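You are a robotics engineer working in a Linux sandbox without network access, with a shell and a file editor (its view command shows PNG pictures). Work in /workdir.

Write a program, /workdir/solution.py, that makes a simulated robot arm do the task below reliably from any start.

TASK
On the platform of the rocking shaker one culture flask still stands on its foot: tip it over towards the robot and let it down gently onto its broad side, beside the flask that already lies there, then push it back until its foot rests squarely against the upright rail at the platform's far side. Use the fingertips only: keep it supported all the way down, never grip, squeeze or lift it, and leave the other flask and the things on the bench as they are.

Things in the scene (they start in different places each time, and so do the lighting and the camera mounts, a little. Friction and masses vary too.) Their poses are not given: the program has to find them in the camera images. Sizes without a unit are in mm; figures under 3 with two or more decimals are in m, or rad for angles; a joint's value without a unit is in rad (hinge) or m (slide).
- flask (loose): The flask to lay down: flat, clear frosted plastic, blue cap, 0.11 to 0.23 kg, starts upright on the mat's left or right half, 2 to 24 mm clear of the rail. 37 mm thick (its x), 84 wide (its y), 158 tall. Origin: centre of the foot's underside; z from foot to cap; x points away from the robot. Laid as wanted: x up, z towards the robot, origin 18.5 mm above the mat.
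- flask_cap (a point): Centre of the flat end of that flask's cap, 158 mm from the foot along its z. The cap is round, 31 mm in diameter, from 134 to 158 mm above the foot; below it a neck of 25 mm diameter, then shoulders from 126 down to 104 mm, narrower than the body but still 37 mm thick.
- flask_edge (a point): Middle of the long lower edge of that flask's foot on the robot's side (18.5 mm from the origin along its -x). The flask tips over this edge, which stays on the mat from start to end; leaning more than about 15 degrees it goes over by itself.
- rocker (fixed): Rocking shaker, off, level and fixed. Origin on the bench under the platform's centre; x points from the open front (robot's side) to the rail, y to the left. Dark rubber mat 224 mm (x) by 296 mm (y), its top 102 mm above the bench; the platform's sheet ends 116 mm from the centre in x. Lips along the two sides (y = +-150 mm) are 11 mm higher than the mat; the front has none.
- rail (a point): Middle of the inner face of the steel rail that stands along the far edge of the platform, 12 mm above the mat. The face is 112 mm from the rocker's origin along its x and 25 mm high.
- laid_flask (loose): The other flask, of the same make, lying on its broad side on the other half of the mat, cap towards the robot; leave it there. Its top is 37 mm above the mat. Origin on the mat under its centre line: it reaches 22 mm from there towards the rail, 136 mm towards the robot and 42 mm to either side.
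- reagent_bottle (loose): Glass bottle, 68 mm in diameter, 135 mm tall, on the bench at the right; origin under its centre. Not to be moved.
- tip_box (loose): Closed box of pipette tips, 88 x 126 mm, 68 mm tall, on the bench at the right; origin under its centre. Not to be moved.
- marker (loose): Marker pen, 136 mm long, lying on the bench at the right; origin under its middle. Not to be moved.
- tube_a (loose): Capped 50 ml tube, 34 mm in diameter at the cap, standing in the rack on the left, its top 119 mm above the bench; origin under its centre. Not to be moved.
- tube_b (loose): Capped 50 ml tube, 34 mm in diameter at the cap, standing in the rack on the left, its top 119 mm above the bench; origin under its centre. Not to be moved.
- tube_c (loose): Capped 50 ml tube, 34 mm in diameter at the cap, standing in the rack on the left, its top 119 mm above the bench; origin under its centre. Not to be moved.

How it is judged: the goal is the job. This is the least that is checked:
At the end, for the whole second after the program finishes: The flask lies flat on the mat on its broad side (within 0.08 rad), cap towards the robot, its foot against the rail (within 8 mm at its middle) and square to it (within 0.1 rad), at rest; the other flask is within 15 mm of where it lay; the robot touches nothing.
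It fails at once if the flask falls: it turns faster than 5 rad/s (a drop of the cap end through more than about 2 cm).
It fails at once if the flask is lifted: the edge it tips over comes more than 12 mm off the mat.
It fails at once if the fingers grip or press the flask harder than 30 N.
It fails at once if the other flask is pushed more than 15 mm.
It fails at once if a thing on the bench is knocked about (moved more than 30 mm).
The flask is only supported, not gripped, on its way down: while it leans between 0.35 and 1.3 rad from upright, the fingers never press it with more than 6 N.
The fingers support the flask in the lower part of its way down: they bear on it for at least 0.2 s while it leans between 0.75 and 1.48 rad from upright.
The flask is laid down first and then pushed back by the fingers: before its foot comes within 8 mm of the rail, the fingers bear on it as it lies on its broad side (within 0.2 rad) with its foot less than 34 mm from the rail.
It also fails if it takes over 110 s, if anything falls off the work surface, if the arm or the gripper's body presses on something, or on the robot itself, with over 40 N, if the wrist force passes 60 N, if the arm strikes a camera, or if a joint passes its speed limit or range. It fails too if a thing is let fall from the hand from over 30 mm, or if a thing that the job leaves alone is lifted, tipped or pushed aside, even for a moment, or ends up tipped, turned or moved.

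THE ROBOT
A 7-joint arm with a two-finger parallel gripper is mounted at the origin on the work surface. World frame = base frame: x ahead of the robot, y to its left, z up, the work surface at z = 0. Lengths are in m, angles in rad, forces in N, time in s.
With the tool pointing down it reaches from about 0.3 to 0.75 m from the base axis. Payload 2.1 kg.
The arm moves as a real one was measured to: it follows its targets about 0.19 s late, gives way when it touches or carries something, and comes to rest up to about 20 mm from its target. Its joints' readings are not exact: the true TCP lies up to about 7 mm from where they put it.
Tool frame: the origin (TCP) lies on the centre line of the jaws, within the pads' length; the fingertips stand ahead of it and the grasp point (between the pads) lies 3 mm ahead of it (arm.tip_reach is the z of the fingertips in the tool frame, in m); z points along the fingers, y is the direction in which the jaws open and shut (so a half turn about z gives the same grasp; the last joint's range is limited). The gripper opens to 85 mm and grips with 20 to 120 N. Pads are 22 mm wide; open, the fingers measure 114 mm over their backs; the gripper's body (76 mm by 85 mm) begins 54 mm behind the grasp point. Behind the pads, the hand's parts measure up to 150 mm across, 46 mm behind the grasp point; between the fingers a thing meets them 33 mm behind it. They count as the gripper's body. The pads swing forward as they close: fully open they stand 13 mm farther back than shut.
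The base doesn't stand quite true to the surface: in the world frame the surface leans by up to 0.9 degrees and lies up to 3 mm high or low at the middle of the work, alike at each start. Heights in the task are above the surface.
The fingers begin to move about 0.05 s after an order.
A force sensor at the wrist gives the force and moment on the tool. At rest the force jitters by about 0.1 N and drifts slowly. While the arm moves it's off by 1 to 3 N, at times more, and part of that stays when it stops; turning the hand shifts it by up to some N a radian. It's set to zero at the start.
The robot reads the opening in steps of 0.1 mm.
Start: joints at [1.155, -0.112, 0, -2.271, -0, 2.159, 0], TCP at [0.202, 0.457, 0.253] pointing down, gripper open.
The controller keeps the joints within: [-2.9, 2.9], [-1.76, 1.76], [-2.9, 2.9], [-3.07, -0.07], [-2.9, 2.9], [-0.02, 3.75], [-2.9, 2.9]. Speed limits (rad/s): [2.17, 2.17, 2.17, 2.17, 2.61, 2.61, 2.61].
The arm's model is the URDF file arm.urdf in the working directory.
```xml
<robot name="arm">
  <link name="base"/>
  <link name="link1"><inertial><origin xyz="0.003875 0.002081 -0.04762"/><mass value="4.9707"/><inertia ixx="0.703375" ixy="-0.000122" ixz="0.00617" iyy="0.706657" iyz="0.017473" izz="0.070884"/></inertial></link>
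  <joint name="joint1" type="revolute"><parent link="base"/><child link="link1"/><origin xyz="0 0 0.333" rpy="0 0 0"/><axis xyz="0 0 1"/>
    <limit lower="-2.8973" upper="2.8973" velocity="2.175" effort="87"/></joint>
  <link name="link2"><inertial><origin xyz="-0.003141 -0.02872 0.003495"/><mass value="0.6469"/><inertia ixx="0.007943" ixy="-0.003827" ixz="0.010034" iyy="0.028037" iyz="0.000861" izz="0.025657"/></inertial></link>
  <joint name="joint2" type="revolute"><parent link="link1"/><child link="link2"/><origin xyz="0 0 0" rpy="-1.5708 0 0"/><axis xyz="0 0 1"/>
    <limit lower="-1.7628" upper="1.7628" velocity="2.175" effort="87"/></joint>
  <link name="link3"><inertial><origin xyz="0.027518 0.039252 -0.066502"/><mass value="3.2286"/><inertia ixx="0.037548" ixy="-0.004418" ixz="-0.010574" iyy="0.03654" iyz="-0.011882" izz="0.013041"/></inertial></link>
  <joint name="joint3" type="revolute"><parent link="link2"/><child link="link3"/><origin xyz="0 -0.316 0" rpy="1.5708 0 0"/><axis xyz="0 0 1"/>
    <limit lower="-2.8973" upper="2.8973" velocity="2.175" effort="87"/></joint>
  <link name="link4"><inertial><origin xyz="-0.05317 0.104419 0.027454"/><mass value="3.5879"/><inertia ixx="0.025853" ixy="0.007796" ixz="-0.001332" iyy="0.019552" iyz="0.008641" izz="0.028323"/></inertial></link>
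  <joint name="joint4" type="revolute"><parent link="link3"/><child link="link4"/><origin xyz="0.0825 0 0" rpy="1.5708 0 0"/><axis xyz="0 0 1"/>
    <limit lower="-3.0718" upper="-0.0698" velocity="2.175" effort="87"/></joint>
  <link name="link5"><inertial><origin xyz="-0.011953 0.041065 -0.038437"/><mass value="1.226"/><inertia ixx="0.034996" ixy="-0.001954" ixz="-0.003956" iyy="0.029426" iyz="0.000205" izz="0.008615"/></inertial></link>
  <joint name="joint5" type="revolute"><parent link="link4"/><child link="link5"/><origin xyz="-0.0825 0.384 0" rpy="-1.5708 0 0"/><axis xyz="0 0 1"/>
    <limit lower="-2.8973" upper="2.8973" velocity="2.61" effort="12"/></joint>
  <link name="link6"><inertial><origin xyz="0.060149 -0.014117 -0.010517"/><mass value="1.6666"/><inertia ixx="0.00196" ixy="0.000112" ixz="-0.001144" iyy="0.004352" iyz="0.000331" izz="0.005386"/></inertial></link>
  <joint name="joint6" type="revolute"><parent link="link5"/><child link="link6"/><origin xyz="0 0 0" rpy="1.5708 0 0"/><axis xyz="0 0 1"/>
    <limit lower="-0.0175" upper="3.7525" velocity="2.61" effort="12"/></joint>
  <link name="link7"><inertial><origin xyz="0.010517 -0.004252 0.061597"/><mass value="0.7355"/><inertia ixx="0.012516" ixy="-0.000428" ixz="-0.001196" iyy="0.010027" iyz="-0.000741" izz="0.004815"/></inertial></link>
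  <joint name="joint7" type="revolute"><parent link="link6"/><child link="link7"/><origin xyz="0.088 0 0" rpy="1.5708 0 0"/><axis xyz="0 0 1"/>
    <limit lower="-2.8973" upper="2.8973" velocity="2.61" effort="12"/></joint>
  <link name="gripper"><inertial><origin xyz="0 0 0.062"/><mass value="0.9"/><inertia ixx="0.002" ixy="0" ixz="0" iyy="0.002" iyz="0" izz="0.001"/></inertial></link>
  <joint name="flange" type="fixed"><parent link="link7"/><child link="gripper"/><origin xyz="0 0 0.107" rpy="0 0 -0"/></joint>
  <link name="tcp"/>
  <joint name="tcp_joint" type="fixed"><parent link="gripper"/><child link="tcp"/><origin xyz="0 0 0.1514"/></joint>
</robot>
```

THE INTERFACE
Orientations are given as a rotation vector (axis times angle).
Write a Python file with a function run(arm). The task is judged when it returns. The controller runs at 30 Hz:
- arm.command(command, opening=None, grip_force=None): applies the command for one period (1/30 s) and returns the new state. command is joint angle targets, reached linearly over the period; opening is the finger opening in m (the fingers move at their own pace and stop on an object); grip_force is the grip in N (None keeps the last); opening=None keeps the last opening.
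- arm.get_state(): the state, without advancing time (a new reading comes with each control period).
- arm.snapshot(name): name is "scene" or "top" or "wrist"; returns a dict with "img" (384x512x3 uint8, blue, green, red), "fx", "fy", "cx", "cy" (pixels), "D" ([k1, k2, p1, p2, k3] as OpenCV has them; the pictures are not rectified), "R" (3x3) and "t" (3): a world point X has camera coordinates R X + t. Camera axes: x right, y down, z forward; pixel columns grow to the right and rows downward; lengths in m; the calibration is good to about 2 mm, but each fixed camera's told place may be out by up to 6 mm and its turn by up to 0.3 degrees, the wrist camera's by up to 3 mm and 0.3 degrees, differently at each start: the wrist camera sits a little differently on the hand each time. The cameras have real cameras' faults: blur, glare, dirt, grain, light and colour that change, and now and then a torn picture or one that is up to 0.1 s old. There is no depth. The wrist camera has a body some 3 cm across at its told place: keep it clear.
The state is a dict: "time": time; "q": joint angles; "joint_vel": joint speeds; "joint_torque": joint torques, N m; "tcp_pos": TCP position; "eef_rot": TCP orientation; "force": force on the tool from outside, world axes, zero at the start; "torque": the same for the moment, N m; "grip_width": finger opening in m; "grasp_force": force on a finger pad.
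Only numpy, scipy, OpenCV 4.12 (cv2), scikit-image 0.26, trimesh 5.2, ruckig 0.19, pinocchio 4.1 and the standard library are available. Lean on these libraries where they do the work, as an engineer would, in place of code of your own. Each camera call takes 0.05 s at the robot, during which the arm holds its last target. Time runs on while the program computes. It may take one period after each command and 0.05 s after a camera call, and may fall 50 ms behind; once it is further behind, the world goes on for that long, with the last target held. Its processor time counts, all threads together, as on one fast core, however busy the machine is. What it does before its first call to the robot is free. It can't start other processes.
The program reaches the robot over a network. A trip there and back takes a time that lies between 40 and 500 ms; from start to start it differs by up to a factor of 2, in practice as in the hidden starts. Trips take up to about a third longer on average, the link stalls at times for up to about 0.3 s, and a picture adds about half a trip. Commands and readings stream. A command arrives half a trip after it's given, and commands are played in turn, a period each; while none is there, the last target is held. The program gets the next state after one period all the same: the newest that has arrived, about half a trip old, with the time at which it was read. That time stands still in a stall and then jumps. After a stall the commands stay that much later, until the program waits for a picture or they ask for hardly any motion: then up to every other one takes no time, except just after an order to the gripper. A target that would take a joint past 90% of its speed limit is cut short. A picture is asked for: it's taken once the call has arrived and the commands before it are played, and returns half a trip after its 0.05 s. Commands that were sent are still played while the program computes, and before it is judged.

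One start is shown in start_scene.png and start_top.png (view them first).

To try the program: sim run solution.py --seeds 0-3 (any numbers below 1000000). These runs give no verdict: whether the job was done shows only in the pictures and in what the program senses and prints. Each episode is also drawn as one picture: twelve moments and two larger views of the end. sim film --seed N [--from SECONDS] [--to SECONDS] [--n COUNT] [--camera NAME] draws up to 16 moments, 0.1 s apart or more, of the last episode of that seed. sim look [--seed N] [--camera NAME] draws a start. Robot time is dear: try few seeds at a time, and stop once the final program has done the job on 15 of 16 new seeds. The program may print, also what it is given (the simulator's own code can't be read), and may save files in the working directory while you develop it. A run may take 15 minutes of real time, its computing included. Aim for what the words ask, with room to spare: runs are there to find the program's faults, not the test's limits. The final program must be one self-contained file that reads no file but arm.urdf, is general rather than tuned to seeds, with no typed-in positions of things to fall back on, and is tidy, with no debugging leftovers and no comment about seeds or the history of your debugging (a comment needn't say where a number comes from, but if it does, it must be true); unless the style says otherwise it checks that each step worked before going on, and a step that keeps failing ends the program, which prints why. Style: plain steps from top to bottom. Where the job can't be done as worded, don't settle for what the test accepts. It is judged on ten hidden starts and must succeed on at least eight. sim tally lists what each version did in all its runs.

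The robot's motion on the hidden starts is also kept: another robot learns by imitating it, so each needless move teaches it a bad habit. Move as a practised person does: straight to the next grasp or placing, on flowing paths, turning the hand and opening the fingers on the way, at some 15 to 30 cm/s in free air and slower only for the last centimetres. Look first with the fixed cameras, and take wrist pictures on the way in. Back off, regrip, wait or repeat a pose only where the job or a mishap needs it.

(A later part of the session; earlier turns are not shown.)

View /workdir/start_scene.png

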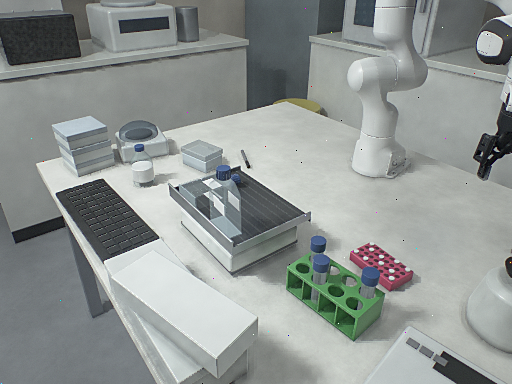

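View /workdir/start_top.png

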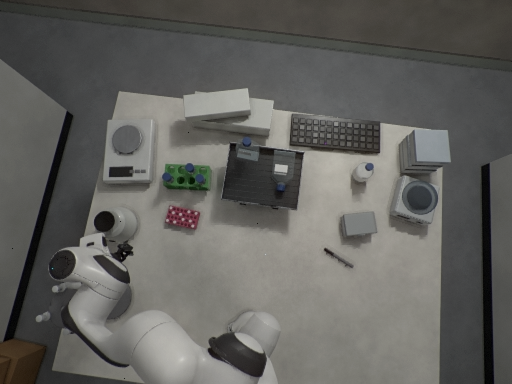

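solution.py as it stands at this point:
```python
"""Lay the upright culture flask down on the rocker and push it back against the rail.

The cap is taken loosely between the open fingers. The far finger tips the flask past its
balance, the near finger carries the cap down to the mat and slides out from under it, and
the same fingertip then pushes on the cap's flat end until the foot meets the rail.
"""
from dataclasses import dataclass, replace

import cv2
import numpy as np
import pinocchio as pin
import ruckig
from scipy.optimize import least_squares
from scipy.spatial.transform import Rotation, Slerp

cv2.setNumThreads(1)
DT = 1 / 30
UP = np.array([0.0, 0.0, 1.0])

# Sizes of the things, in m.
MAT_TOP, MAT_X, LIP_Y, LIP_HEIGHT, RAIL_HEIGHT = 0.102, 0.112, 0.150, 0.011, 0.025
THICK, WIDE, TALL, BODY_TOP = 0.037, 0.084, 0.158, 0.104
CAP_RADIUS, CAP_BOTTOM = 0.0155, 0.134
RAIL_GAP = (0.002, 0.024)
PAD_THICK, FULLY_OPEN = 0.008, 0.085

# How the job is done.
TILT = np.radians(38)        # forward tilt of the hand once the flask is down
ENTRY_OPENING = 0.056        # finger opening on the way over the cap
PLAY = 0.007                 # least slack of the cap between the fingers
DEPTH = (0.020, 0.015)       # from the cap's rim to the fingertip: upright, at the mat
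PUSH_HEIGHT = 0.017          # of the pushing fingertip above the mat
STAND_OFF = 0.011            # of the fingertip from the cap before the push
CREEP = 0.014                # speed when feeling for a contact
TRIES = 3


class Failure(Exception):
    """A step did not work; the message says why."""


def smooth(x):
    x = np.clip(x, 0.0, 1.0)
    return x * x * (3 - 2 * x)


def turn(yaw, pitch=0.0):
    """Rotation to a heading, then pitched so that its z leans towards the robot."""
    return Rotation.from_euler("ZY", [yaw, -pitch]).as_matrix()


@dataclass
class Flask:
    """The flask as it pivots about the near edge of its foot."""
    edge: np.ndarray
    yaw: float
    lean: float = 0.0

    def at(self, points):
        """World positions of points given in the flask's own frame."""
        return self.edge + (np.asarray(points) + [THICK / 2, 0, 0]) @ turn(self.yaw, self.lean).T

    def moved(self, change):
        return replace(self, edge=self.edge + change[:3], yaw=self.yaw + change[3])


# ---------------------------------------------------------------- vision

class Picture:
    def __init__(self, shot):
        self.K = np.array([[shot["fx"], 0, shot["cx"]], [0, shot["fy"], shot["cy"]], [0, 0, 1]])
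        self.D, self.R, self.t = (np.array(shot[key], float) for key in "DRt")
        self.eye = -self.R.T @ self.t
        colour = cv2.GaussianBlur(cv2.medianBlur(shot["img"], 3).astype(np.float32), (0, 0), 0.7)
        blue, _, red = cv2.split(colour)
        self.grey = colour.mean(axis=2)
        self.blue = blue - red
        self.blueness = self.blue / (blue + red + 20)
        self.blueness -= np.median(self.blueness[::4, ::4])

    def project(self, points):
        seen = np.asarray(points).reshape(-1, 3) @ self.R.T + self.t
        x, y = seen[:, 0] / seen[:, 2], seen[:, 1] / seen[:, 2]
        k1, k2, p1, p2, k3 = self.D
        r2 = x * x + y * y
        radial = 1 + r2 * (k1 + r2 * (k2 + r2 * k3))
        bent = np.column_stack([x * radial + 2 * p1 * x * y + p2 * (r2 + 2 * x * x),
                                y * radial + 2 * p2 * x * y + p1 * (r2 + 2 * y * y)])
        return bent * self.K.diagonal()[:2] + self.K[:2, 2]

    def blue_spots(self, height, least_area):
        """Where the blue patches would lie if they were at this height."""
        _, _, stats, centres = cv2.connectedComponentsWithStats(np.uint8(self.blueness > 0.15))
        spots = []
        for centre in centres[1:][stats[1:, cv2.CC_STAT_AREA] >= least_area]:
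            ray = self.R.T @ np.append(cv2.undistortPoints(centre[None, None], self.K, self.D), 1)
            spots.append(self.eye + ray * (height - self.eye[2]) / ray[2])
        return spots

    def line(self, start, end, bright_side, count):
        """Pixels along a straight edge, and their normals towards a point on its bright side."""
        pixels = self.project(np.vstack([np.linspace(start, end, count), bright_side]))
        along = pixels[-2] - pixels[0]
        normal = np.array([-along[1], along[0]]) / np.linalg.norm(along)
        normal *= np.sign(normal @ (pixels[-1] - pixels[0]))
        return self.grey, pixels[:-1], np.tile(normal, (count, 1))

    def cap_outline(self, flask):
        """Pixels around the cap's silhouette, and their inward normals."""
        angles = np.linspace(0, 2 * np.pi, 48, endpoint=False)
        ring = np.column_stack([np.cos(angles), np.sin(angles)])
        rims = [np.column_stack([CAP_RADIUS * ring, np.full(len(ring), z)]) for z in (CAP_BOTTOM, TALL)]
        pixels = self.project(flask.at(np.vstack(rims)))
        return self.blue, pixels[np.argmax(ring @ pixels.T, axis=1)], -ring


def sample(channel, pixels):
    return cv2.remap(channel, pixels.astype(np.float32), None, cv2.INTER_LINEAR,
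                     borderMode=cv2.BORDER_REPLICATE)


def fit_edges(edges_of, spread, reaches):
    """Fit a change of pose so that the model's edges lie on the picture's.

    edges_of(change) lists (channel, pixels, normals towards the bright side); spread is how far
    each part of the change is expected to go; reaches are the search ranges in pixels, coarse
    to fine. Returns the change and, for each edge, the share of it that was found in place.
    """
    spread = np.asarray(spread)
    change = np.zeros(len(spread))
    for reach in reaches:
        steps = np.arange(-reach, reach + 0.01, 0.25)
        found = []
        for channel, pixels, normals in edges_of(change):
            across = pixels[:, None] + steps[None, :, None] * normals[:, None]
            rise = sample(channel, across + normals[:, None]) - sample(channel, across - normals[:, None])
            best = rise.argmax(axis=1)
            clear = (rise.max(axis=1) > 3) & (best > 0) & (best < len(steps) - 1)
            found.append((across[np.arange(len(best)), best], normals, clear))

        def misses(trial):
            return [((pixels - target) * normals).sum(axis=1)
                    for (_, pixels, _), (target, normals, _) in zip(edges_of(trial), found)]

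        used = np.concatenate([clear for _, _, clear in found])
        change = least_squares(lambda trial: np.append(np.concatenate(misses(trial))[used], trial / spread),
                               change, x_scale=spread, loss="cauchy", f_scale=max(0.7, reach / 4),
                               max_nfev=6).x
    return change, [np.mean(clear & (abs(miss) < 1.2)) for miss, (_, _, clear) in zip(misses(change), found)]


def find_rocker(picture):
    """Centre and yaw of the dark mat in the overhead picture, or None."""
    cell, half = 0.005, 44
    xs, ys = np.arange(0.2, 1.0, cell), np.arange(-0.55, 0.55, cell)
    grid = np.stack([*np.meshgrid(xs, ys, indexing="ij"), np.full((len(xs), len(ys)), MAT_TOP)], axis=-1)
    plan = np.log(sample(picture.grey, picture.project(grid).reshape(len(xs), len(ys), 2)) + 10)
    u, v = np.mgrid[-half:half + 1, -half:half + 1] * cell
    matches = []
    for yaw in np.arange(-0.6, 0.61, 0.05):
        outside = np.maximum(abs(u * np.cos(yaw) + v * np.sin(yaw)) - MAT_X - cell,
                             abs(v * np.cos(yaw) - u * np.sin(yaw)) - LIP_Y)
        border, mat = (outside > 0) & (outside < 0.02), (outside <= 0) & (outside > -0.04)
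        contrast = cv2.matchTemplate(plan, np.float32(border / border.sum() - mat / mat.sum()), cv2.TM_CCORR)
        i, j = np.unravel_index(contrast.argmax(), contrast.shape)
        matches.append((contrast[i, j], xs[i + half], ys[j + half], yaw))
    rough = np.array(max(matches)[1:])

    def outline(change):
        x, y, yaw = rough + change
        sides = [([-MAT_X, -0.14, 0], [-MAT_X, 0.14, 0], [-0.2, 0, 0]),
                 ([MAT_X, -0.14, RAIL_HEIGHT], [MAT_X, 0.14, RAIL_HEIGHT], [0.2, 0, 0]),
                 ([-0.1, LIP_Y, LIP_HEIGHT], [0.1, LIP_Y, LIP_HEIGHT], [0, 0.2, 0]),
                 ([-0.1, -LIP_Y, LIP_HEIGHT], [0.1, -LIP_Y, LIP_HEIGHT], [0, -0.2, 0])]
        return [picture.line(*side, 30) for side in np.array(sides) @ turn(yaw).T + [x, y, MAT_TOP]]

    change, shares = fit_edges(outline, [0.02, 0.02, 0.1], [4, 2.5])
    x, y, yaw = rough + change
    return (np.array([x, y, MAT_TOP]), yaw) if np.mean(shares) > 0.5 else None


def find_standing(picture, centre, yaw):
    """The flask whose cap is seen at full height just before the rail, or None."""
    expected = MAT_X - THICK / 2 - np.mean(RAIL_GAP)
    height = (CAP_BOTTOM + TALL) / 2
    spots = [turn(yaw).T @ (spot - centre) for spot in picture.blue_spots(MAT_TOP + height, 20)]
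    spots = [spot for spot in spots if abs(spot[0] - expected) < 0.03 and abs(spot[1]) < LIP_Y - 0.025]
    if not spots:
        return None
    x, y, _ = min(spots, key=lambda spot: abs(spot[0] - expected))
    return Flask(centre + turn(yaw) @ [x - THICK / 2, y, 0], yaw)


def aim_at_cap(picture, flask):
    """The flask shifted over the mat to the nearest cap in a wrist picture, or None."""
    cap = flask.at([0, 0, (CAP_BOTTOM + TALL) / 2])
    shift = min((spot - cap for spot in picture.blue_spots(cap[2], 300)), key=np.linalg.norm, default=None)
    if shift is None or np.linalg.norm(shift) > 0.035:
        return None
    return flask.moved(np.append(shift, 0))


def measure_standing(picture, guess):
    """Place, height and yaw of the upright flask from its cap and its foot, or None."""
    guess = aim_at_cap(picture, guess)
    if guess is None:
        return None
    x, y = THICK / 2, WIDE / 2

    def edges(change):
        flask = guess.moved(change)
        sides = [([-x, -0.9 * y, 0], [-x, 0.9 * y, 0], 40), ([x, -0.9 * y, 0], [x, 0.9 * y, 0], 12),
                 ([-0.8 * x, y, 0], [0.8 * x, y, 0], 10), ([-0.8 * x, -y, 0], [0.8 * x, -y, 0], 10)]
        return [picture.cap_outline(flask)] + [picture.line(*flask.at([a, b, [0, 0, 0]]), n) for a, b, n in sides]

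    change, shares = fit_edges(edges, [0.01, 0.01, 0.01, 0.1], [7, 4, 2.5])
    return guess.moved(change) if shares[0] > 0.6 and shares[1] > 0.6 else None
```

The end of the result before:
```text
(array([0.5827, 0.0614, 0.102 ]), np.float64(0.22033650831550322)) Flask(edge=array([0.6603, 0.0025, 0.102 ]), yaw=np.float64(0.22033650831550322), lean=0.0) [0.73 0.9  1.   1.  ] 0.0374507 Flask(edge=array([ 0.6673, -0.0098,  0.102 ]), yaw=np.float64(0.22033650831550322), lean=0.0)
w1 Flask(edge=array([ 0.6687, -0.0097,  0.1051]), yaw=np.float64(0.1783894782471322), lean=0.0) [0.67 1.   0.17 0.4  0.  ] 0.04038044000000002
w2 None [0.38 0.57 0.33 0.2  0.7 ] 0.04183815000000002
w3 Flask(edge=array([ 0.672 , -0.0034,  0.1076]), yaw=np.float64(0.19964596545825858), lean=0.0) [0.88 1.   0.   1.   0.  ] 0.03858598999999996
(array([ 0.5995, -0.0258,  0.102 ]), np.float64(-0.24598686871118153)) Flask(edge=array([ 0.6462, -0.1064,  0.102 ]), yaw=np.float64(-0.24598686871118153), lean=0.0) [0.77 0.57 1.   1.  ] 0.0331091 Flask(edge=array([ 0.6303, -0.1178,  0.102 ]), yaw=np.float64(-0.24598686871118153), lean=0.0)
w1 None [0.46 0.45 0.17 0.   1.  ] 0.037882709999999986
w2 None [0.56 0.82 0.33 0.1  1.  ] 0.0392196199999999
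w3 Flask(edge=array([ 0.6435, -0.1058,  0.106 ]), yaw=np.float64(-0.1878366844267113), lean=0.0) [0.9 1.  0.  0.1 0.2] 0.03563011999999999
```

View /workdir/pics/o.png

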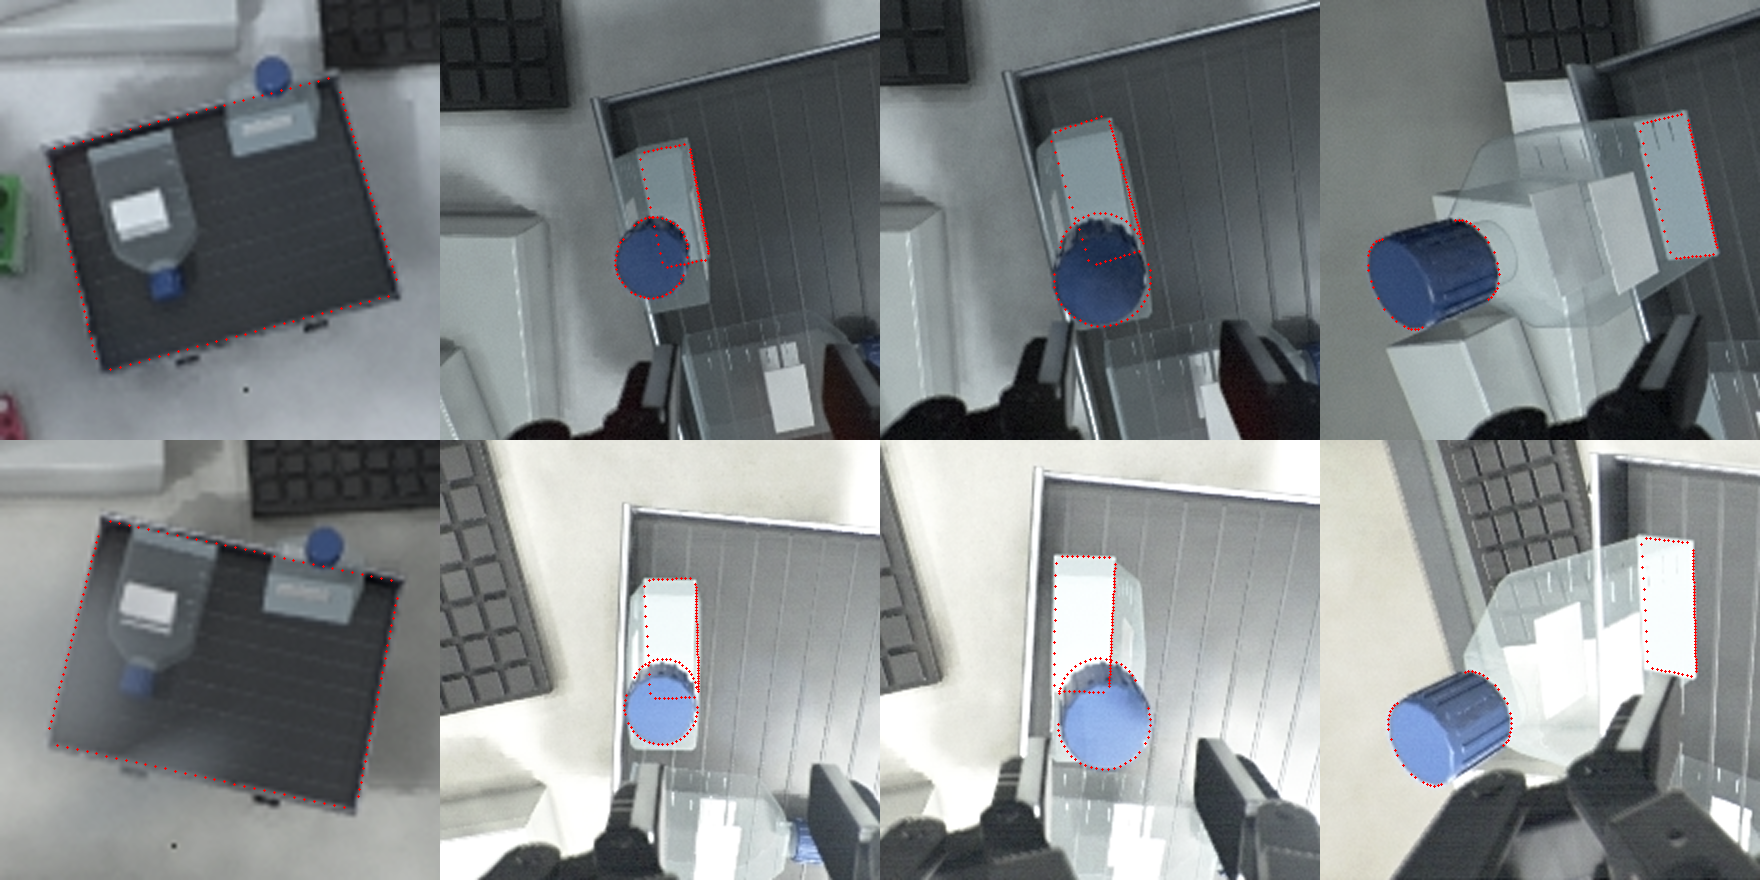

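```bash
cd /workdir; cat >> solution.py <<'E'


def measure_lying(picture, guess):
    """Place and yaw of the flask lying on its side, from its cap and its body, or None."""
    guess = aim_at_cap(picture, guess)
    if guess is None:
        return None
    return guess


# ---------------------------------------------------------------- motion

MODEL = pin.buildModelFromUrdf("arm.urdf")
DATA = MODEL.createData()
TCP, FLANGE = MODEL.getFrameId("tcp"), MODEL.getFrameId("gripper")

# The arm yields like joint springs plus a spring at the flange; it has friction and sags a little.
JOINT_SPRING, FLANGE_SPRING = np.array([40, 30, 50, 25, 35, 25, 10]), np.array([400, 400, 400, 15, 15, 15])
JOINT_DAMPER, FLANGE_DAMPER = np.array([4, 6, 5, 5, 3, 2, 1]), np.array([37, 37, 37, 2, 2, 2])
FRICTION = np.array([0.75, 1.05, 0.9, 0.72, 0.85, 0.72, 0.4])
SAG_WEIGHT = 3.8


def profile(length, speed, end_speed=0.0, start_speed=0.0, acceleration=0.5):
    """Share of a path's length covered after each control period, with limited jerk."""
    move = ruckig.InputParameter(1)
    move.current_position, move.target_position = [0.0], [length]
    move.current_velocity, move.target_velocity = [start_speed], [end_speed]
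    move.max_velocity, move.max_acceleration, move.max_jerk = [speed], [acceleration], [4 * acceleration]
    path = ruckig.Trajectory(1)
    ruckig.Ruckig(1).calculate(move, path)
    times = np.linspace(0, path.duration, max(2, round(path.duration / DT)) + 1)[1:]
    return [path.at_time(t)[0][0] / length for t in times]


class Hand:
    """Moves the tip of the near finger: the middle of its pad's front edge."""

    def __init__(self, arm):
        self.arm = arm
        self.state = arm.get_state()
        self.q = np.array(self.state["q"])
        self.drag = np.zeros(7)
        self.opening = FULLY_OPEN
        self.side = 1  # +1 if the tool's y points away from the robot, else -1

    def attitude(self, yaw, tilt):
        """Tool rotation with the jaws opening along a heading and the fingers tilted forward."""
        return turn(yaw, tilt) @ np.array([[0, self.side, 0], [self.side, 0, 0], [0, 0, -1]])

    def pad_point(self, opening, depth=0.0):
        """A point of the near pad in the tool frame; the pads swing back as they open."""
        swing = 0.0572 - np.sqrt(0.0575 ** 2 - (opening / 2 - 0.0057) ** 2)
        return np.array([0, -self.side * opening / 2, self.arm.tip_reach - swing - depth])

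    def pose(self, q):
        """Position of the fingertip and rotation of the tool."""
        tcp = pin.updateFramePlacement(MODEL, self.kinematics(q), TCP)
        return tcp.act(self.pad_point(self.opening)), tcp.rotation.copy()

    @staticmethod
    def kinematics(q):
        pin.forwardKinematics(MODEL, DATA, q)
        return DATA

    def solve(self, q, place, rotation, point, forearm=None):
        """Joints near q that bring a tool point to a place, with the elbow kept upright.

        Given a forearm angle, joint 5 takes it and the hand may roll about the pads' normal.
        This carries the wrist smoothly through its straight, singular position.
        """
        q = q.copy()
        for _ in range(40):
            J = pin.computeFrameJacobian(MODEL, DATA, q, TCP, pin.LOCAL_WORLD_ALIGNED)
            tcp = pin.updateFramePlacement(MODEL, DATA, TCP)
            lever = tcp.rotation @ point
            rows, errors = [J[:3] - pin.skew(lever) @ J[3:], np.eye(7)[2]], [place - tcp.translation - lever, -q[2]]
            if forearm is None:
                rows.append(J[3:])
                errors.append(pin.log3(rotation @ tcp.rotation.T))
            else:
                across = tcp.rotation[:, [0, 2]].T
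                rows += [across @ J[3:], np.eye(7)[4]]
                errors += [across @ np.cross(tcp.rotation[:, 1], rotation[:, 1]), forearm - q[4]]
            step = np.linalg.solve(np.vstack(rows), np.hstack(errors))
            size = abs(step).max()
            q += step * 0.2 / max(size, 0.2)
            if size < 1e-4:
                return q
        raise Failure("the flask is out of the arm's reach")

    def step(self, place, rotation, opening=None, depth=0.0, forearm=None):
        """One control period; the target leads by what sag, friction and damping will take."""
        self.opening = opening or self.opening
        q = self.solve(self.q, place, rotation, self.pad_point(self.opening, depth), forearm)
        self.drag = np.clip(self.drag + (q - self.q) / 0.002, -1, 1)
        J = pin.computeFrameJacobian(MODEL, DATA, q, FLANGE, pin.LOCAL_WORLD_ALIGNED)
        spring = np.diag(JOINT_SPRING) + J.T * FLANGE_SPRING @ J
        damper = np.diag(JOINT_DAMPER) + J.T * FLANGE_DAMPER @ J
        torque = SAG_WEIGHT * J[2] + FRICTION * self.drag + damper @ (q - self.q) / DT
        self.q = q
        self.state = self.arm.command(q + np.linalg.solve(spring, torque), opening=opening)

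    def glide(self, corners, rotation=None, opening=None, speed=0.28, **pace):
        """Fingertip along a Bezier curve to the last corner, turning and opening on the way."""
        start, start_rotation = self.pose(self.q)
        rotation = start_rotation if rotation is None else rotation
        turning = Slerp([0, 1], Rotation.from_matrix([start_rotation, rotation]))
        u = np.linspace(0, 1, 200)[:, None]
        curve = np.array([start, *corners])[:, None]
        while len(curve) > 1:
            curve = (1 - u) * curve[:-1] + u * curve[1:]
        run = np.append(0, np.cumsum(np.linalg.norm(np.diff(curve[0], axis=0), axis=1)))
        start_opening = self.opening
        for share in profile(run[-1], speed, **pace):
            place = np.array([np.interp(share * run[-1], run, axis) for axis in curve[0].T])
            self.step(place, turning(min(1, share)).as_matrix(),
                      opening and start_opening + (opening - start_opening) * share)

    def rest(self, seconds):
        place, rotation = self.pose(self.q)
        for _ in range(round(seconds / DT)):
            self.step(place, rotation)

    def feel(self, direction, reach, force):
        """Creep on until the resistance has risen by force. Returns where the tip is then, or None."""
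        start, rotation = self.pose(self.q)
        resistance = []
        for travel in np.arange(CREEP * DT, reach, CREEP * DT):
            self.step(start + travel * direction, rotation)
            resistance.append(-self.state["force"] @ direction)
            if len(resistance) > 8 and min(resistance[-3:]) > np.median(resistance[:8]) + force:
                return self.pose(self.state["q"])[0]
        return None


# ---------------------------------------------------------------- the job

def look(arm, cameras, what, find):
    """Take pictures in turn until find() makes something of one."""
    for camera in cameras:
        result = find(Picture(arm.snapshot(camera)))
        if result is not None:
            return result
    raise Failure(f"could not see {what} in {len(cameras)} pictures")


def survey(picture):
    rocker = find_rocker(picture)
    flask = rocker and find_standing(picture, *rocker)
    return flask and (*rocker, flask)


def carrying(hand, flask, lean):
    """Near pad's place, the tool's rotation, the opening and the depth that hold the cap at a lean."""
    tilt = TILT * np.sin(lean)
    depth = np.interp(lean, [0, np.pi / 2], DEPTH)
    slant = lean - tilt
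    snug = 2 * CAP_RADIUS / np.cos(slant) + depth * np.tan(slant) + PLAY
    spare = (ENTRY_OPENING - 2 * CAP_RADIUS - PLAY) * (1 - smooth(lean / 0.2))
    opening = snug + spare
    opening += (FULLY_OPEN - opening) * smooth((lean - 0.35) / 0.95)
    rim = replace(flask, lean=lean).at([-CAP_RADIUS, 0, TALL])
    slack = (spare + PLAY * (1 - smooth(lean / 0.2))) / 2
    return rim - slack * turn(flask.yaw, tilt)[:, 0], hand.attitude(flask.yaw, tilt), min(opening, FULLY_OPEN), depth


def let_down(hand, flask):
    """Tip the flask and carry its cap until the fingertip meets the mat. Returns the tip's place."""
    tip_to_rim = DEPTH[1] * np.cos(TILT) + PAD_THICK * np.sin(TILT)
    last_lean = np.arccos((tip_to_rim + 0.006) / TALL)
    place, rotation, opening, depth = carrying(hand, flask, last_lean)
    point = hand.pad_point(opening, depth)
    bent_wrist = hand.solve(hand.q, place, rotation, point, forearm=0.0)
    forearm = hand.solve(bent_wrist, place, rotation, point)[4]
    for share in profile(TALL * last_lean, 0.075, CREEP, acceleration=0.1):
        hand.step(*carrying(hand, flask, share * last_lean), forearm=forearm * smooth((share - 0.15) / 0.85))
    touch = hand.feel(-UP, 0.028, 1.5)
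    if touch is None:
        raise Failure("the fingertip did not find the mat")
    return touch


def run_steps(arm):
    hand = Hand(arm)

    # Find the rocker and the upright flask from above.
    centre, rocker_yaw, flask = look(arm, ["top"] * TRIES, "the rocker with an upright flask", survey)
    ahead, left = turn(rocker_yaw)[:, 0], turn(rocker_yaw)[:, 1]
    gap = np.clip(MAT_X - THICK - ahead @ (flask.edge - centre), *RAIL_GAP)

    # Of the two ways round to hold the hand, take the one that leaves the last joint more room.
    wrist = flask.edge - 0.3 * ahead
    hand.side = 1 if wrist @ left < 0 else -1

    # Go towards the cap and measure the flask with the wrist camera on the way in.
    cap = flask.at([0, 0, TALL])
    view = cap - 0.125 * ahead + 0.02 * hand.side * left + 0.045 * UP
    hand.glide([view], hand.attitude(rocker_yaw, 0), ENTRY_OPENING)
    hand.rest(0.2)
    flask = look(arm, ["wrist"] * TRIES, "the upright flask", lambda picture: measure_standing(picture, flask))
    rail = ahead @ flask.edge + THICK + gap

    # Take the cap loosely between the fingers.
    place, rotation, _, depth = carrying(hand, flask, 0.0)
    tip = place - depth * UP
    hand.glide([tip + 0.07 * UP, tip + 0.06 * UP, tip], rotation, speed=0.16, acceleration=0.3)

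    # Tip the flask over and let it down.
    touch = let_down(hand, flask)

    # Slide the finger out from under the cap and bring it up before the cap's end.
    mat = touch[2] - PAD_THICK * np.sin(TILT)
    flask = Flask(np.append(flask.edge[:2], mat), flask.yaw, np.pi / 2)
    axis = turn(flask.yaw)[:, 0]
    place, rotation = hand.pose(hand.q)
    level = np.append(place[:2], touch[2])
    clear = level - (DEPTH[1] * np.sin(TILT) + STAND_OFF) * axis
    hand.glide([level, level, clear], speed=0.02, acceleration=0.15)
    hand.glide([np.append(clear[:2], mat + PUSH_HEIGHT)], speed=0.06)
    hand.rest(0.2)
    flask = look(arm, ["wrist"] * TRIES, "the flask lying on the mat", lambda picture: measure_lying(picture, flask))

    # Push it back, steering it square to the rail like a trailer, and feel for the rail.
    start = hand.pose(hand.q)[0]
    travel = rail - ahead @ flask.edge - 0.008
    cap = flask.at([0, 0, TALL])
    hand.glide([np.append(cap[:2] + travel * ahead[:2], start[2])], hand.attitude(rocker_yaw, TILT), speed=0.04, end_speed=CREEP, acceleration=0.15)
    touch = hand.feel(ahead, 0.035, 2.5)
    if touch is None:
        raise Failure("the flask did not meet the rail")

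    # Let go straight back, then rise.
    hand.glide([touch - 0.03 * ahead, touch - 0.035 * ahead, touch - 0.04 * ahead + 0.07 * UP], speed=0.15)
    hand.rest(0.2)
    look(arm, ["wrist"], "", lambda p: 1)


def run(arm):
    try:
        run_steps(arm)
    except Failure as failure:
        print("Stopped:", failure)
E
cat > dev/dry.py <<'E'
import sys,numpy as np,itertools
sys.path.insert(0,'.');import solution as S
np.set_printoptions(precision=2,suppress=True,linewidth=200)
class A:
    tip_reach=.022
    def __init__(s): s.q=np.array([1.155,-.106,0,-2.272,0,2.159,0]);s.L=[]
    def get_state(s): return dict(q=s.q,force=np.zeros(3),time=len(s.L)/30,grasp_force=0,joint_vel=np.zeros(7))
    def command(s,c,opening=None,grip_force=None): s.q=s.h.q;s.L.append((s.q,c));return s.get_state()
oi=S.Hand.__init__
def init(h,arm): oi(h,arm);arm.h=h
S.Hand.__init__=init
def feel(h,d,reach,f):
    st,R=h.pose(h.q)
    for t in np.arange(.0005,.012,.0005): h.step(st+t*d,R)
    return st+(.006 if d[2] else .008)*d
S.Hand.feel=feel
for x,y,yaw,fy in itertools.product((.55,.64),(-.08,0,.08),(-.3,0,.3),(-.08,)):
    c=np.array([x,y,.102]);f=S.Flask(c+S.turn(yaw)@[.06,fy,0],yaw)
    def look(arm,cams,what,find):
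        return (c,yaw,f) if cams[0]=='top' else f if 'upright' in what else S.replace(f,lean=np.pi/2)
    S.look=look;a=A();S.run(a);Q=np.array([q for q,_ in a.L]);C=np.array([q for _,q in a.L])
    print(x,y,yaw,a.h.side,len(Q),'min',C.min(0)[3:],'max',C.max(0)[3:],'v',abs(np.diff(C,axis=0)).max(0)*30)
E
python3 dev/dry.py
```

```text
Stopped: the flask is out of the arm's reach
0.55 -0.08 -0.3 -1 459 min [-2.95 -0.    1.87  0.  ] max [-1.64  1.59  3.61  1.6 ] v [ 6.1   1.74  0.3   4.18 27.05  1.72 23.06]
0.55 -0.08 0 1 482 min [-2.71 -2.09  1.85 -1.85] max [-1.53  0.01  3.6   0.05] v [0.68 0.57 0.19 1.52 2.87 1.33 3.09]
0.55 -0.08 0.3 1 484 min [-2.52 -2.19  1.83 -2.15] max [-1.46  0.02  3.83 -0.  ] v [0.66 0.56 0.1  1.17 1.72 1.23 2.28]
0.55 0 -0.3 -1 468 min [-2.95 -0.    1.89 -0.13] max [-1.72  2.06  3.64  1.73] v [0.76 1.02 0.31 1.28 4.08 1.18 4.16]
0.55 0 0 1 474 min [-2.89 -2.17  1.87 -1.73] max [-1.61  0.01  3.61  0.28] v [0.89 0.92 0.41 1.63 4.98 1.21 5.16]
0.55 0 0.3 1 477 min [-2.58 -2.12  1.84 -2.01] max [-1.52  0.01  3.71 -0.  ] v [0.63 0.57 0.13 1.12 2.11 1.33 2.69]
0.55 0.08 -0.3 -1 460 min [-2.84 -0.    1.9   0.  ] max [-1.75  2.    3.66  1.88] v [0.75 0.61 0.16 1.37 2.57 1.02 2.82]
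0.55 0.08 0 -1 463 min [-2.95 -0.01  1.87  0.  ] max [-1.63  0.02  3.61  1.6 ] v [0.71 1.28 0.09 1.09 0.75 1.71 0.92]
0.55 0.08 0.3 1 470 min [-2.7  -2.09  1.85 -1.87] max [-1.53  0.01  3.61  0.04] v [0.6  0.57 0.19 1.51 2.78 1.32 3.  ]
Stopped: the flask is out of the arm's reach
0.64 -0.08 -0.3 -1 458 min [-2.68 -0.    1.72  0.  ] max [-1.14  1.22  3.5   1.64] v [ 1.61  0.89  0.13  2.19 10.54  1.6   9.61]
0.64 -0.08 0 1 487 min [-2.47 -2.41  1.66 -1.82] max [-0.95  0.01  3.59  0.51] v [0.63 0.78 0.25 1.78 4.33 1.26 5.07]
0.64 -0.08 0.3 1 489 min [-2.45 -2.35  1.6  -2.12] max [-0.79  0.02  3.85  0.19] v [0.62 1.   0.16 2.16 1.49 1.71 2.39]
0.64 0 -0.3 -1 472 min [-2.65 -0.    1.76 -0.52] max [-1.25  2.38  3.53  1.75] v [0.72 0.65 0.28 2.16 5.48 1.46 5.81]
Stopped: the flask is out of the arm's reach
0.64 0 0 1 436 min [-2.61 -1.78  1.7  -1.71] max [-1.07  0.01  3.49 -0.  ] v [0.61 0.84 0.1  2.53 7.15 1.4  7.43]
0.64 0 0.3 1 482 min [-2.41 -2.32  1.64 -1.99] max [-0.9   0.01  3.73  0.25] v [0.6  0.8  0.16 1.77 2.33 1.48 2.58]
0.64 0.08 -0.3 -1 465 min [-2.52 -0.    1.77 -0.19] max [-1.29  2.21  3.62  1.88] v [0.68 0.63 0.16 1.62 2.97 1.34 3.32]
0.64 0.08 0 -1 469 min [-2.67 -0.01  1.71  0.  ] max [-1.1   0.01  3.49  1.6 ] v [0.65 0.95 0.1  1.45 0.79 1.61 0.82]
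0.64 0.08 0.3 1 476 min [-2.36 -2.37  1.65 -1.87] max [-0.92  0.01  3.63  0.42] v [0.58 0.8  0.2  1.71 3.36 1.35 4.03]
```

```bash
cd /workdir; cat > dev/roll.py <<'E'
import sys,numpy as np,itertools
sys.path.insert(0,'.');import solution as S
np.set_printoptions(precision=2,suppress=True,linewidth=200)
class A:
    tip_reach=.022
    def get_state(s): return dict(q=np.array([0,0,0,-2.8,0,3.5,-1.57]))
h=S.Hand(A())
for x,y,yaw in((.45,-.05,0),(.5,-.05,0),(.47,-.08,.15),(.5,-.14,.26)):
  for tilt in (32,38,44):
    R=h.attitude(yaw,np.radians(tilt));o=[];q=h.q
    for f in (0,-.3,-.6,-.9,-1.2):
        q=h.solve(q,np.array([x,y,.107]),R,h.pad_point(.085),f);r=h.pose(q)[1]
        o.append('slope %.2f q4 %.2f q6 %.2f q7 %.2f|'%(r[2,0],q[3],q[5],q[6]))
    print(x,y,yaw,tilt,*o)
E
python3 dev/roll.py
```

```text
0.45 -0.05 0 32 slope -0.05 q4 -2.85 q6 3.40 q7 -1.66| slope -0.02 q4 -2.84 q6 3.39 q7 -1.44| slope -0.00 q4 -2.81 q6 3.40 q7 -1.22| slope 0.02 q4 -2.76 q6 3.40 q7 -0.99| slope 0.05 q4 -2.69 q6 3.43 q7 -0.74|
0.45 -0.05 0 38 slope -0.05 q4 -2.91 q6 3.59 q7 -1.65| slope -0.01 q4 -2.89 q6 3.59 q7 -1.47| slope 0.04 q4 -2.86 q6 3.60 q7 -1.29| slope 0.09 q4 -2.79 q6 3.62 q7 -1.09| slope 0.16 q4 -2.70 q6 3.68 q7 -0.89|
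0.45 -0.05 0 44 slope -0.05 q4 -2.94 q6 3.81 q7 -1.65| slope 0.01 q4 -2.93 q6 3.80 q7 -1.51| slope 0.07 q4 -2.89 q6 3.80 q7 -1.36| slope 0.14 q4 -2.81 q6 3.82 q7 -1.20| slope 0.22 q4 -2.70 q6 3.87 q7 -1.02|
0.5 -0.05 0 32 slope -0.04 q4 -2.70 q6 3.35 q7 -1.65| slope -0.03 q4 -2.69 q6 3.34 q7 -1.42| slope -0.01 q4 -2.66 q6 3.34 q7 -1.18| slope -0.00 q4 -2.61 q6 3.34 q7 -0.93| slope 0.01 q4 -2.55 q6 3.34 q7 -0.66|
0.5 -0.05 0 38 slope -0.05 q4 -2.75 q6 3.54 q7 -1.64| slope -0.01 q4 -2.74 q6 3.53 q7 -1.45| slope 0.04 q4 -2.70 q6 3.54 q7 -1.24| slope 0.08 q4 -2.64 q6 3.56 q7 -1.02| slope 0.14 q4 -2.55 q6 3.61 q7 -0.80|
0.5 -0.05 0 44 slope -0.05 q4 -2.79 q6 3.73 q7 -1.64| slope 0.01 q4 -2.78 q6 3.73 q7 -1.48| slope 0.07 q4 -2.74 q6 3.74 q7 -1.31| slope 0.13 q4 -2.66 q6 3.76 q7 -1.12| slope 0.21 q4 -2.55 q6 3.82 q7 -0.92|
0.47 -0.08 0.15 32 slope -0.14 q4 -2.79 q6 3.41 q7 -1.82| slope -0.11 q4 -2.78 q6 3.40 q7 -1.61| slope -0.09 q4 -2.75 q6 3.39 q7 -1.38| slope -0.07 q4 -2.69 q6 3.39 q7 -1.14| slope -0.06 q4 -2.63 q6 3.40 q7 -0.88|
0.47 -0.08 0.15 38 slope -0.15 q4 -2.84 q6 3.61 q7 -1.80| slope -0.10 q4 -2.83 q6 3.59 q7 -1.62| slope -0.06 q4 -2.79 q6 3.58 q7 -1.43| slope -0.01 q4 -2.73 q6 3.58 q7 -1.21| slope 0.04 q4 -2.64 q6 3.61 q7 -0.98|
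0.47 -0.08 0.15 44 slope -0.15 q4 -2.88 q6 3.82 q7 -1.78| slope -0.09 q4 -2.86 q6 3.78 q7 -1.64| slope -0.03 q4 -2.82 q6 3.77 q7 -1.48| slope 0.03 q4 -2.74 q6 3.77 q7 -1.29| slope 0.10 q4 -2.64 q6 3.79 q7 -1.08|
0.5 -0.14 0.26 32 slope -0.24 q4 -2.69 q6 3.44 q7 -1.99| slope -0.21 q4 -2.67 q6 3.42 q7 -1.77| slope -0.18 q4 -2.63 q6 3.40 q7 -1.54| slope -0.17 q4 -2.58 q6 3.39 q7 -1.29| slope -0.15 q4 -2.51 q6 3.39 q7 -1.02|
0.5 -0.14 0.26 38 slope -0.25 q4 -2.73 q6 3.64 q7 -1.96| slope -0.20 q4 -2.71 q6 3.60 q7 -1.77| slope -0.16 q4 -2.67 q6 3.57 q7 -1.56| slope -0.12 q4 -2.61 q6 3.56 q7 -1.34| slope -0.08 q4 -2.52 q6 3.57 q7 -1.09|
0.5 -0.14 0.26 44 slope -0.26 q4 -2.77 q6 3.84 q7 -1.93| slope -0.19 q4 -2.75 q6 3.78 q7 -1.77| slope -0.14 q4 -2.70 q6 3.74 q7 -1.59| slope -0.08 q4 -2.62 q6 3.73 q7 -1.39| slope -0.02 q4 -2.52 q6 3.74 q7 -1.16|
```

```bash
cd /workdir; python3 - <<'E'
s=open('solution.py').read()
a=s.index('class Hand:')
s=s[:a]+'''def attitude(yaw, tilt):
    """Tool rotation with the jaws opening along a heading and the fingers tilted forward."""
    return turn(yaw, tilt) @ np.array([[0, 1, 0], [1, 0, 0], [0, 0, -1]])


def solve(q, point, place, rotation, loose):
    """Joints near q that bring a point of the tool to a place.

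    Joints 3 and 5 stay put, which keeps the arm in one plane and the wrist free of singularities.
    The price is that a tilted hand rolls a little; it does so about the tool axis `loose`.
    """
    q, axis = q.copy(), rotation @ loose
    weight = np.eye(3) - 0.95 * np.outer(axis, axis)
    for _ in range(40):
        J = pin.computeFrameJacobian(MODEL, DATA, q, TCP, pin.LOCAL_WORLD_ALIGNED)[:, MOVING]
        tcp = pin.updateFramePlacement(MODEL, DATA, TCP)
        lever = tcp.rotation @ point
        rows = np.vstack([30 * (J[:3] - pin.skew(lever) @ J[3:]), weight @ J[3:]])
        error = np.append(30 * (place - tcp.translation - lever), weight @ pin.log3(rotation @ tcp.rotation.T))
        step = np.linalg.solve(rows.T @ rows, rows.T @ error)
        q[MOVING] += step
        if abs(step).max() < 1e-4:
            break
    inside = (q > MODEL.lowerPositionLimit + 0.03) & (q < MODEL.upperPositionLimit - 0.03)
    if abs(step).max() >= 1e-4 or not inside.all():
        raise Failure("the flask is out of the arm's reach")
    return q


class Hand:
    """Moves the tip of the near finger: the middle of its pad's front edge."""

    def __init__(self, arm):
        self.arm = arm
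        self.state = arm.get_state()
        self.q = np.array(self.state["q"])
        self.drag = np.zeros(7)
        self.opening = FULLY_OPEN
        self.loose = np.array([0.0, 1.0, 0.0])
        self.tip, self.rotation = self.pose(self.q)

    def pad_point(self, depth=0.0):
        """A point of the near pad in the tool frame; the pads swing back as they open."""
        swing = 0.0572 - np.sqrt(0.0575 ** 2 - (self.opening / 2 - 0.0057) ** 2)
        return np.array([0, -self.opening / 2, self.arm.tip_reach - swing - depth])

    def pose(self, q):
        """Position of the fingertip and rotation of the tool."""
        pin.forwardKinematics(MODEL, DATA, q)
        tcp = pin.updateFramePlacement(MODEL, DATA, TCP)
        return tcp.translation + tcp.rotation @ self.pad_point(), tcp.rotation.copy()

    def step(self, place, rotation, opening=None, depth=0.0):
        """One control period; the target leads by what sag, friction and damping will take."""
        order = None if opening in (None, self.opening) else opening
        self.opening = order or self.opening
        q = solve(self.q, self.pad_point(depth), place, rotation, self.loose)
        self.drag = np.clip(self.drag + (q - self.q) / 0.002, -1, 1)
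        J = pin.computeFrameJacobian(MODEL, DATA, q, FLANGE, pin.LOCAL_WORLD_ALIGNED)
        spring = np.diag(JOINT_SPRING) + J.T * FLANGE_SPRING @ J
        damper = np.diag(JOINT_DAMPER) + J.T * FLANGE_DAMPER @ J
        torque = SAG_WEIGHT * J[2] + FRICTION * self.drag + damper @ (q - self.q) / DT
        self.q, self.tip, self.rotation = q, self.pose(q)[0], rotation
        self.state = self.arm.command(q + np.linalg.solve(spring, torque), opening=order)

    def glide(self, corners, speed, rotation=None, opening=None, loose=None, **pace):
        """Fingertip along a Bezier curve to the last corner, turning and opening on the way."""
        ends = [self.rotation, self.rotation if rotation is None else rotation]
        turning = Slerp([0, 1], Rotation.from_matrix(ends))
        first_opening, first_loose = self.opening, self.loose
        u = np.linspace(0, 1, 200)[:, None]
        curve = np.array([self.tip, *corners])[:, None]
        while len(curve) > 1:
            curve = (1 - u) * curve[:-1] + u * curve[1:]
        run = np.append(0, np.cumsum(np.linalg.norm(np.diff(curve[0], axis=0), axis=1)))
        for share in profile(run[-1], speed, **pace):
            if loose is not None:
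                axis = first_loose + (loose - first_loose) * share
                self.loose = axis / np.linalg.norm(axis)
            place = np.array([np.interp(share * run[-1], run, values) for values in curve[0].T])
            self.step(place, turning(min(1, share)).as_matrix(),
                      opening and first_opening + (opening - first_opening) * share)

    def settle(self):
        for _ in range(6):
            self.step(self.tip, self.rotation)

    def feel(self, direction, reach, force):
        """Creep on until the resistance has risen by force. Returns where the tip is then, or None."""
        start, resistance = self.tip, []
        for travel in np.arange(CREEP * DT, reach, CREEP * DT):
            self.step(start + travel * direction, self.rotation)
            resistance.append(-self.state["force"] @ direction)
            if len(resistance) > 8 and min(resistance[-3:]) > np.median(resistance[:8]) + force:
                return self.pose(self.state["q"])[0]
        return None


# ---------------------------------------------------------------- the job

def look(arm, cameras, what, find):
    """Take pictures in turn until find() makes something of one."""
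    for camera in cameras:
        result = find(Picture(arm.snapshot(camera)))
        if result is not None:
            return result
    raise Failure(f"could not see {what} in {len(cameras)} pictures")


def survey(picture):
    rocker = find_rocker(picture)
    flask = rocker and find_standing(picture, *rocker)
    return flask and (*rocker, flask)


def carrying(flask, lean):
    """Near pad's place, the tool's rotation, the opening and the depth that hold the cap at a lean."""
    tilt = TILT * np.sin(lean)
    depth = np.interp(lean, [0, np.pi / 2], DEPTH)
    slant = lean - tilt
    snug = 2 * CAP_RADIUS / np.cos(slant) + depth * np.tan(slant) + PLAY
    entering = 1 - smooth(lean / 0.2)
    opening = snug + (ENTRY_OPENING - snug) * entering
    opening += (FULLY_OPEN - opening) * smooth((lean - 0.35) / 0.95)
    rim = replace(flask, lean=lean).at([-CAP_RADIUS, 0, TALL])
    slack = (ENTRY_OPENING / 2 - CAP_RADIUS) * entering
    return rim - slack * turn(flask.yaw, tilt)[:, 0], attitude(flask.yaw, tilt), min(opening, FULLY_OPEN), depth


def run_steps(arm):
    hand = Hand(arm)

    # Find the rocker and the upright flask from above.
    centre, rocker_yaw, flask = look(arm, ["top"] * TRIES, "the rocker with an upright flask", survey)
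    ahead, left = turn(rocker_yaw)[:, 0], turn(rocker_yaw)[:, 1]
    gap = np.clip(MAT_X - THICK - ahead @ (flask.edge - centre), *RAIL_GAP)

    # Go towards the cap and measure the flask with the wrist camera on the way in.
    view = flask.at([0, 0, TALL]) - 0.125 * ahead + 0.02 * left + 0.045 * UP
    hand.glide([view], 0.28, attitude(rocker_yaw, 0), ENTRY_OPENING)
    hand.settle()
    flask = look(arm, ["wrist"] * TRIES, "the upright flask", lambda picture: measure_standing(picture, flask))
    rail = ahead @ flask.edge + THICK + gap

    # Take the cap loosely between the fingers.
    place, rotation, _, depth = carrying(flask, 0.0)
    tip = place - depth * UP
    hand.glide([tip + 0.07 * UP, tip + 0.06 * UP, tip], 0.16, rotation, acceleration=0.3)

    # Tip the flask over and carry the cap down until the fingertip meets the mat.
    last_lean = np.arccos((DEPTH[1] * np.cos(TILT) + PAD_THICK * np.sin(TILT) + 0.008) / TALL)
    for share in profile(TALL * last_lean, 0.075, CREEP, acceleration=0.1):
        hand.step(*carrying(flask, share * last_lean))
    touch = hand.feel(-UP, 0.028, 1.5)
    if touch is None:
        raise Failure("the fingertip did not find the mat")
    mat = touch[2] - abs(hand.pose(hand.q)[1][2]) @ [PAD_WIDE / 2, PAD_THICK, 0]
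    flask = Flask(np.append(flask.edge[:2], mat), flask.yaw, np.pi / 2)

    # Slide the finger out from under the cap and bring it up before the cap's end.
    level = np.append(hand.tip[:2], touch[2])
    clear = level - (DEPTH[1] * np.sin(TILT) + STAND_OFF) * turn(flask.yaw)[:, 0]
    hand.glide([level, level, clear], 0.02, acceleration=0.15)
    hand.glide([np.append(clear[:2], mat + PUSH_HEIGHT)], 0.06, loose=attitude(0, TILT)[0])
    hand.settle()
    flask = look(arm, ["wrist"] * TRIES, "the flask lying on the mat", lambda picture: measure_lying(picture, flask))

    # Push it back, steering it square to the rail like a trailer, and feel for the rail.
    travel = rail - ahead @ flask.edge - 0.008
    cap = flask.at([0, 0, TALL])
    hand.glide([np.append(cap[:2] + travel * ahead[:2], hand.tip[2])], 0.04, attitude(rocker_yaw, TILT), end_speed=CREEP, acceleration=0.15)
    touch = hand.feel(ahead, 0.035, 2.5)
    if touch is None:
        raise Failure("the flask did not meet the rail")

    # Let go straight back, then rise.
    hand.glide([touch - 0.03 * ahead, touch - 0.035 * ahead, touch - 0.04 * ahead + 0.07 * UP], 0.15)
    hand.settle()
    look(arm, ["wrist"], "", lambda p: 1)


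def run(arm):
    try:
        run_steps(arm)
    except Failure as failure:
        print("Stopped:", failure)
'''
s=s.replace('np.radians(38)','np.radians(36)').replace('PAD_THICK, FULLY_OPEN = 0.008,','PAD_WIDE, PAD_THICK, FULLY_OPEN = 0.022, 0.008,')
s=s.replace('MODEL.getFrameId("gripper")\n','MODEL.getFrameId("gripper")\nMOVING = [0, 1, 3, 5, 6]\n')
open('solution.py','w').write(s)
E
sed -i 's/st,R=h.pose(h.q)/st,R=h.tip,h.rotation/; s/a.h.side,//' dev/dry.py; python3 dev/dry.py
cat > dev/tail.py <<'E'


# ---- development logging
import pickle as _p, os as _os, inspect as _i, sys as _sys
_run=run
class _Spy:
    def __init__(s,arm): s.a=arm;s.tip_reach=arm.tip_reach;s.log=[];s.pics=[];s.ev=[]
    def get_state(s): return s.a.get_state()
    def command(s,c,opening=None,grip_force=None):
        st=s.a.command(c,opening=opening,grip_force=grip_force);f=_sys._getframe(1);h=f.f_locals['self']
        while f.f_code.co_name!='run_steps' and f.f_back: f=f.f_back
        s.log.append(dict(c=c,ref=h.q,tip=h.tip,op=h.opening,s=st,line=f.f_lineno,drag=h.drag));return st
    def snapshot(s,n):
        r=s.a.snapshot(n);s.pics.append((n,len(s.log),r,s.a.get_state()));return r
_look=look
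def look(arm,*a):
    r=_look(arm,*a);arm.ev.append((a[1],len(arm.pics)-1,repr(r)));print(len(arm.pics),a[1],r);return r
_feel=Hand.feel
def _f(h,*a,**k):
    n=len(h.arm.log);r=_feel(h,*a,**k);print('feel',len(h.arm.log)-n,r,h.tip);h.arm.ev.append(('feel',len(h.arm.log),r));return r
Hand.feel=_f
def run(arm):
    np.set_printoptions(precision=4,suppress=True)
    s=_Spy(arm)
    try: _run(s)
    finally:
        c=s.pics[0][2];name='%04d'%(int(abs(c['t']).sum()*1e5)%10000);print('log',name)
        _p.dump(dict(log=s.log,pics=s.pics,ev=s.ev),open(f'/workdir/data/r{name}.pkl','wb'))
E
cat > dev/go.sh <<'E'
cd /workdir; cat solution.py dev/tail.py > dev/try.py; sim run dev/try.py --seeds $1
E
```

```text
0.55 -0.08 -0.3 477 min [-2.94 -0.    1.87 -1.58] max [-1.64  0.    3.53 -0.  ] v [0.7  1.25 0.07 1.09 0.04 1.71 0.75]
0.55 -0.08 0 480 min [-2.87 -0.01  1.85 -2.01] max [-1.53  0.01  3.55 -0.  ] v [0.68 1.07 0.1  1.1  0.05 1.33 0.85]
Stopped: the flask is out of the arm's reach
0.55 -0.08 0.3 352 min [-2.81 -0.01  1.83 -2.4 ] max [-1.46  0.    3.79 -0.  ] v [0.66 0.57 0.12 1.17 0.06 1.23 1.5 ]
0.55 0 -0.3 470 min [-2.99 -0.01  1.89 -1.46] max [-1.72  0.01  3.56 -0.  ] v [0.67 1.31 0.08 1.1  0.04 1.67 0.72]
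0.55 0 0 472 min [-2.92 -0.01  1.87 -1.8 ] max [-1.61  0.01  3.54 -0.  ] v [0.65 1.2  0.08 1.08 0.05 1.57 0.84]
0.55 0 0.3 475 min [-2.87 -0.01  1.84 -2.25] max [-1.52  0.01  3.65 -0.  ] v [0.63 1.23 0.13 1.12 0.06 1.89 1.07]
0.55 0.08 -0.3 463 min [-3.02 -0.01  1.9  -1.32] max [-1.76  0.01  3.61 -0.  ] v [0.63 1.35 0.11 1.05 0.06 1.69 0.69]
0.55 0.08 0 465 min [-2.93  0.    1.87 -1.59] max [-1.63  0.    3.53 -0.  ] v [0.62 1.25 0.07 1.09 0.06 1.71 0.82]
0.55 0.08 0.3 468 min [-2.87 -0.01  1.85 -2.03] max [-1.53  0.01  3.55 -0.  ] v [0.6  1.08 0.1  1.1  0.05 1.35 0.94]
0.64 -0.08 -0.3 483 min [-2.67 -0.    1.72 -1.54] max [-1.14  0.01  3.43 -0.  ] v [0.64 0.91 0.07 1.43 0.06 1.6  0.69]
0.64 -0.08 0 485 min [-2.59 -0.01  1.66 -1.95] max [-0.95  0.01  3.43 -0.  ] v [0.63 0.9  0.11 1.65 0.05 1.62 0.79]
0.64 -0.08 0.3 487 min [-2.56 -0.01  1.6  -2.39] max [-0.79  0.01  3.63 -0.  ] v [0.62 1.   0.14 2.16 0.07 1.71 1.36]
0.64 0 -0.3 476 min [-2.71 -0.01  1.76 -1.43] max [-1.25  0.01  3.46 -0.  ] v [0.62 0.96 0.09 1.36 0.04 1.52 0.67]
0.64 0 0 478 min [-2.64 -0.01  1.7  -1.77] max [-1.07  0.01  3.42 -0.  ] v [0.61 0.92 0.08 1.46 0.05 1.65 0.78]
0.64 0 0.3 479 min [-2.59 -0.01  1.64 -2.21] max [-0.9   0.01  3.51 -0.  ] v [0.6  0.83 0.13 1.77 0.07 1.36 1.  ]
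0.64 0.08 -0.3 469 min [-2.74 -0.01  1.77 -1.32] max [-1.3   0.01  3.5  -0.  ] v [0.6  1.03 0.11 1.38 0.06 1.7  0.66]
0.64 0.08 0 472 min [-2.65  0.    1.71 -1.59] max [-1.1   0.    3.42 -0.  ] v [0.59 0.91 0.07 1.45 0.06 1.56 0.79]
0.64 0.08 0.3 474 min [-2.59 -0.01  1.65 -2.02] max [-0.92  0.01  3.43 -0.  ] v [0.59 0.87 0.12 1.71 0.06 1.5  0.91]
```

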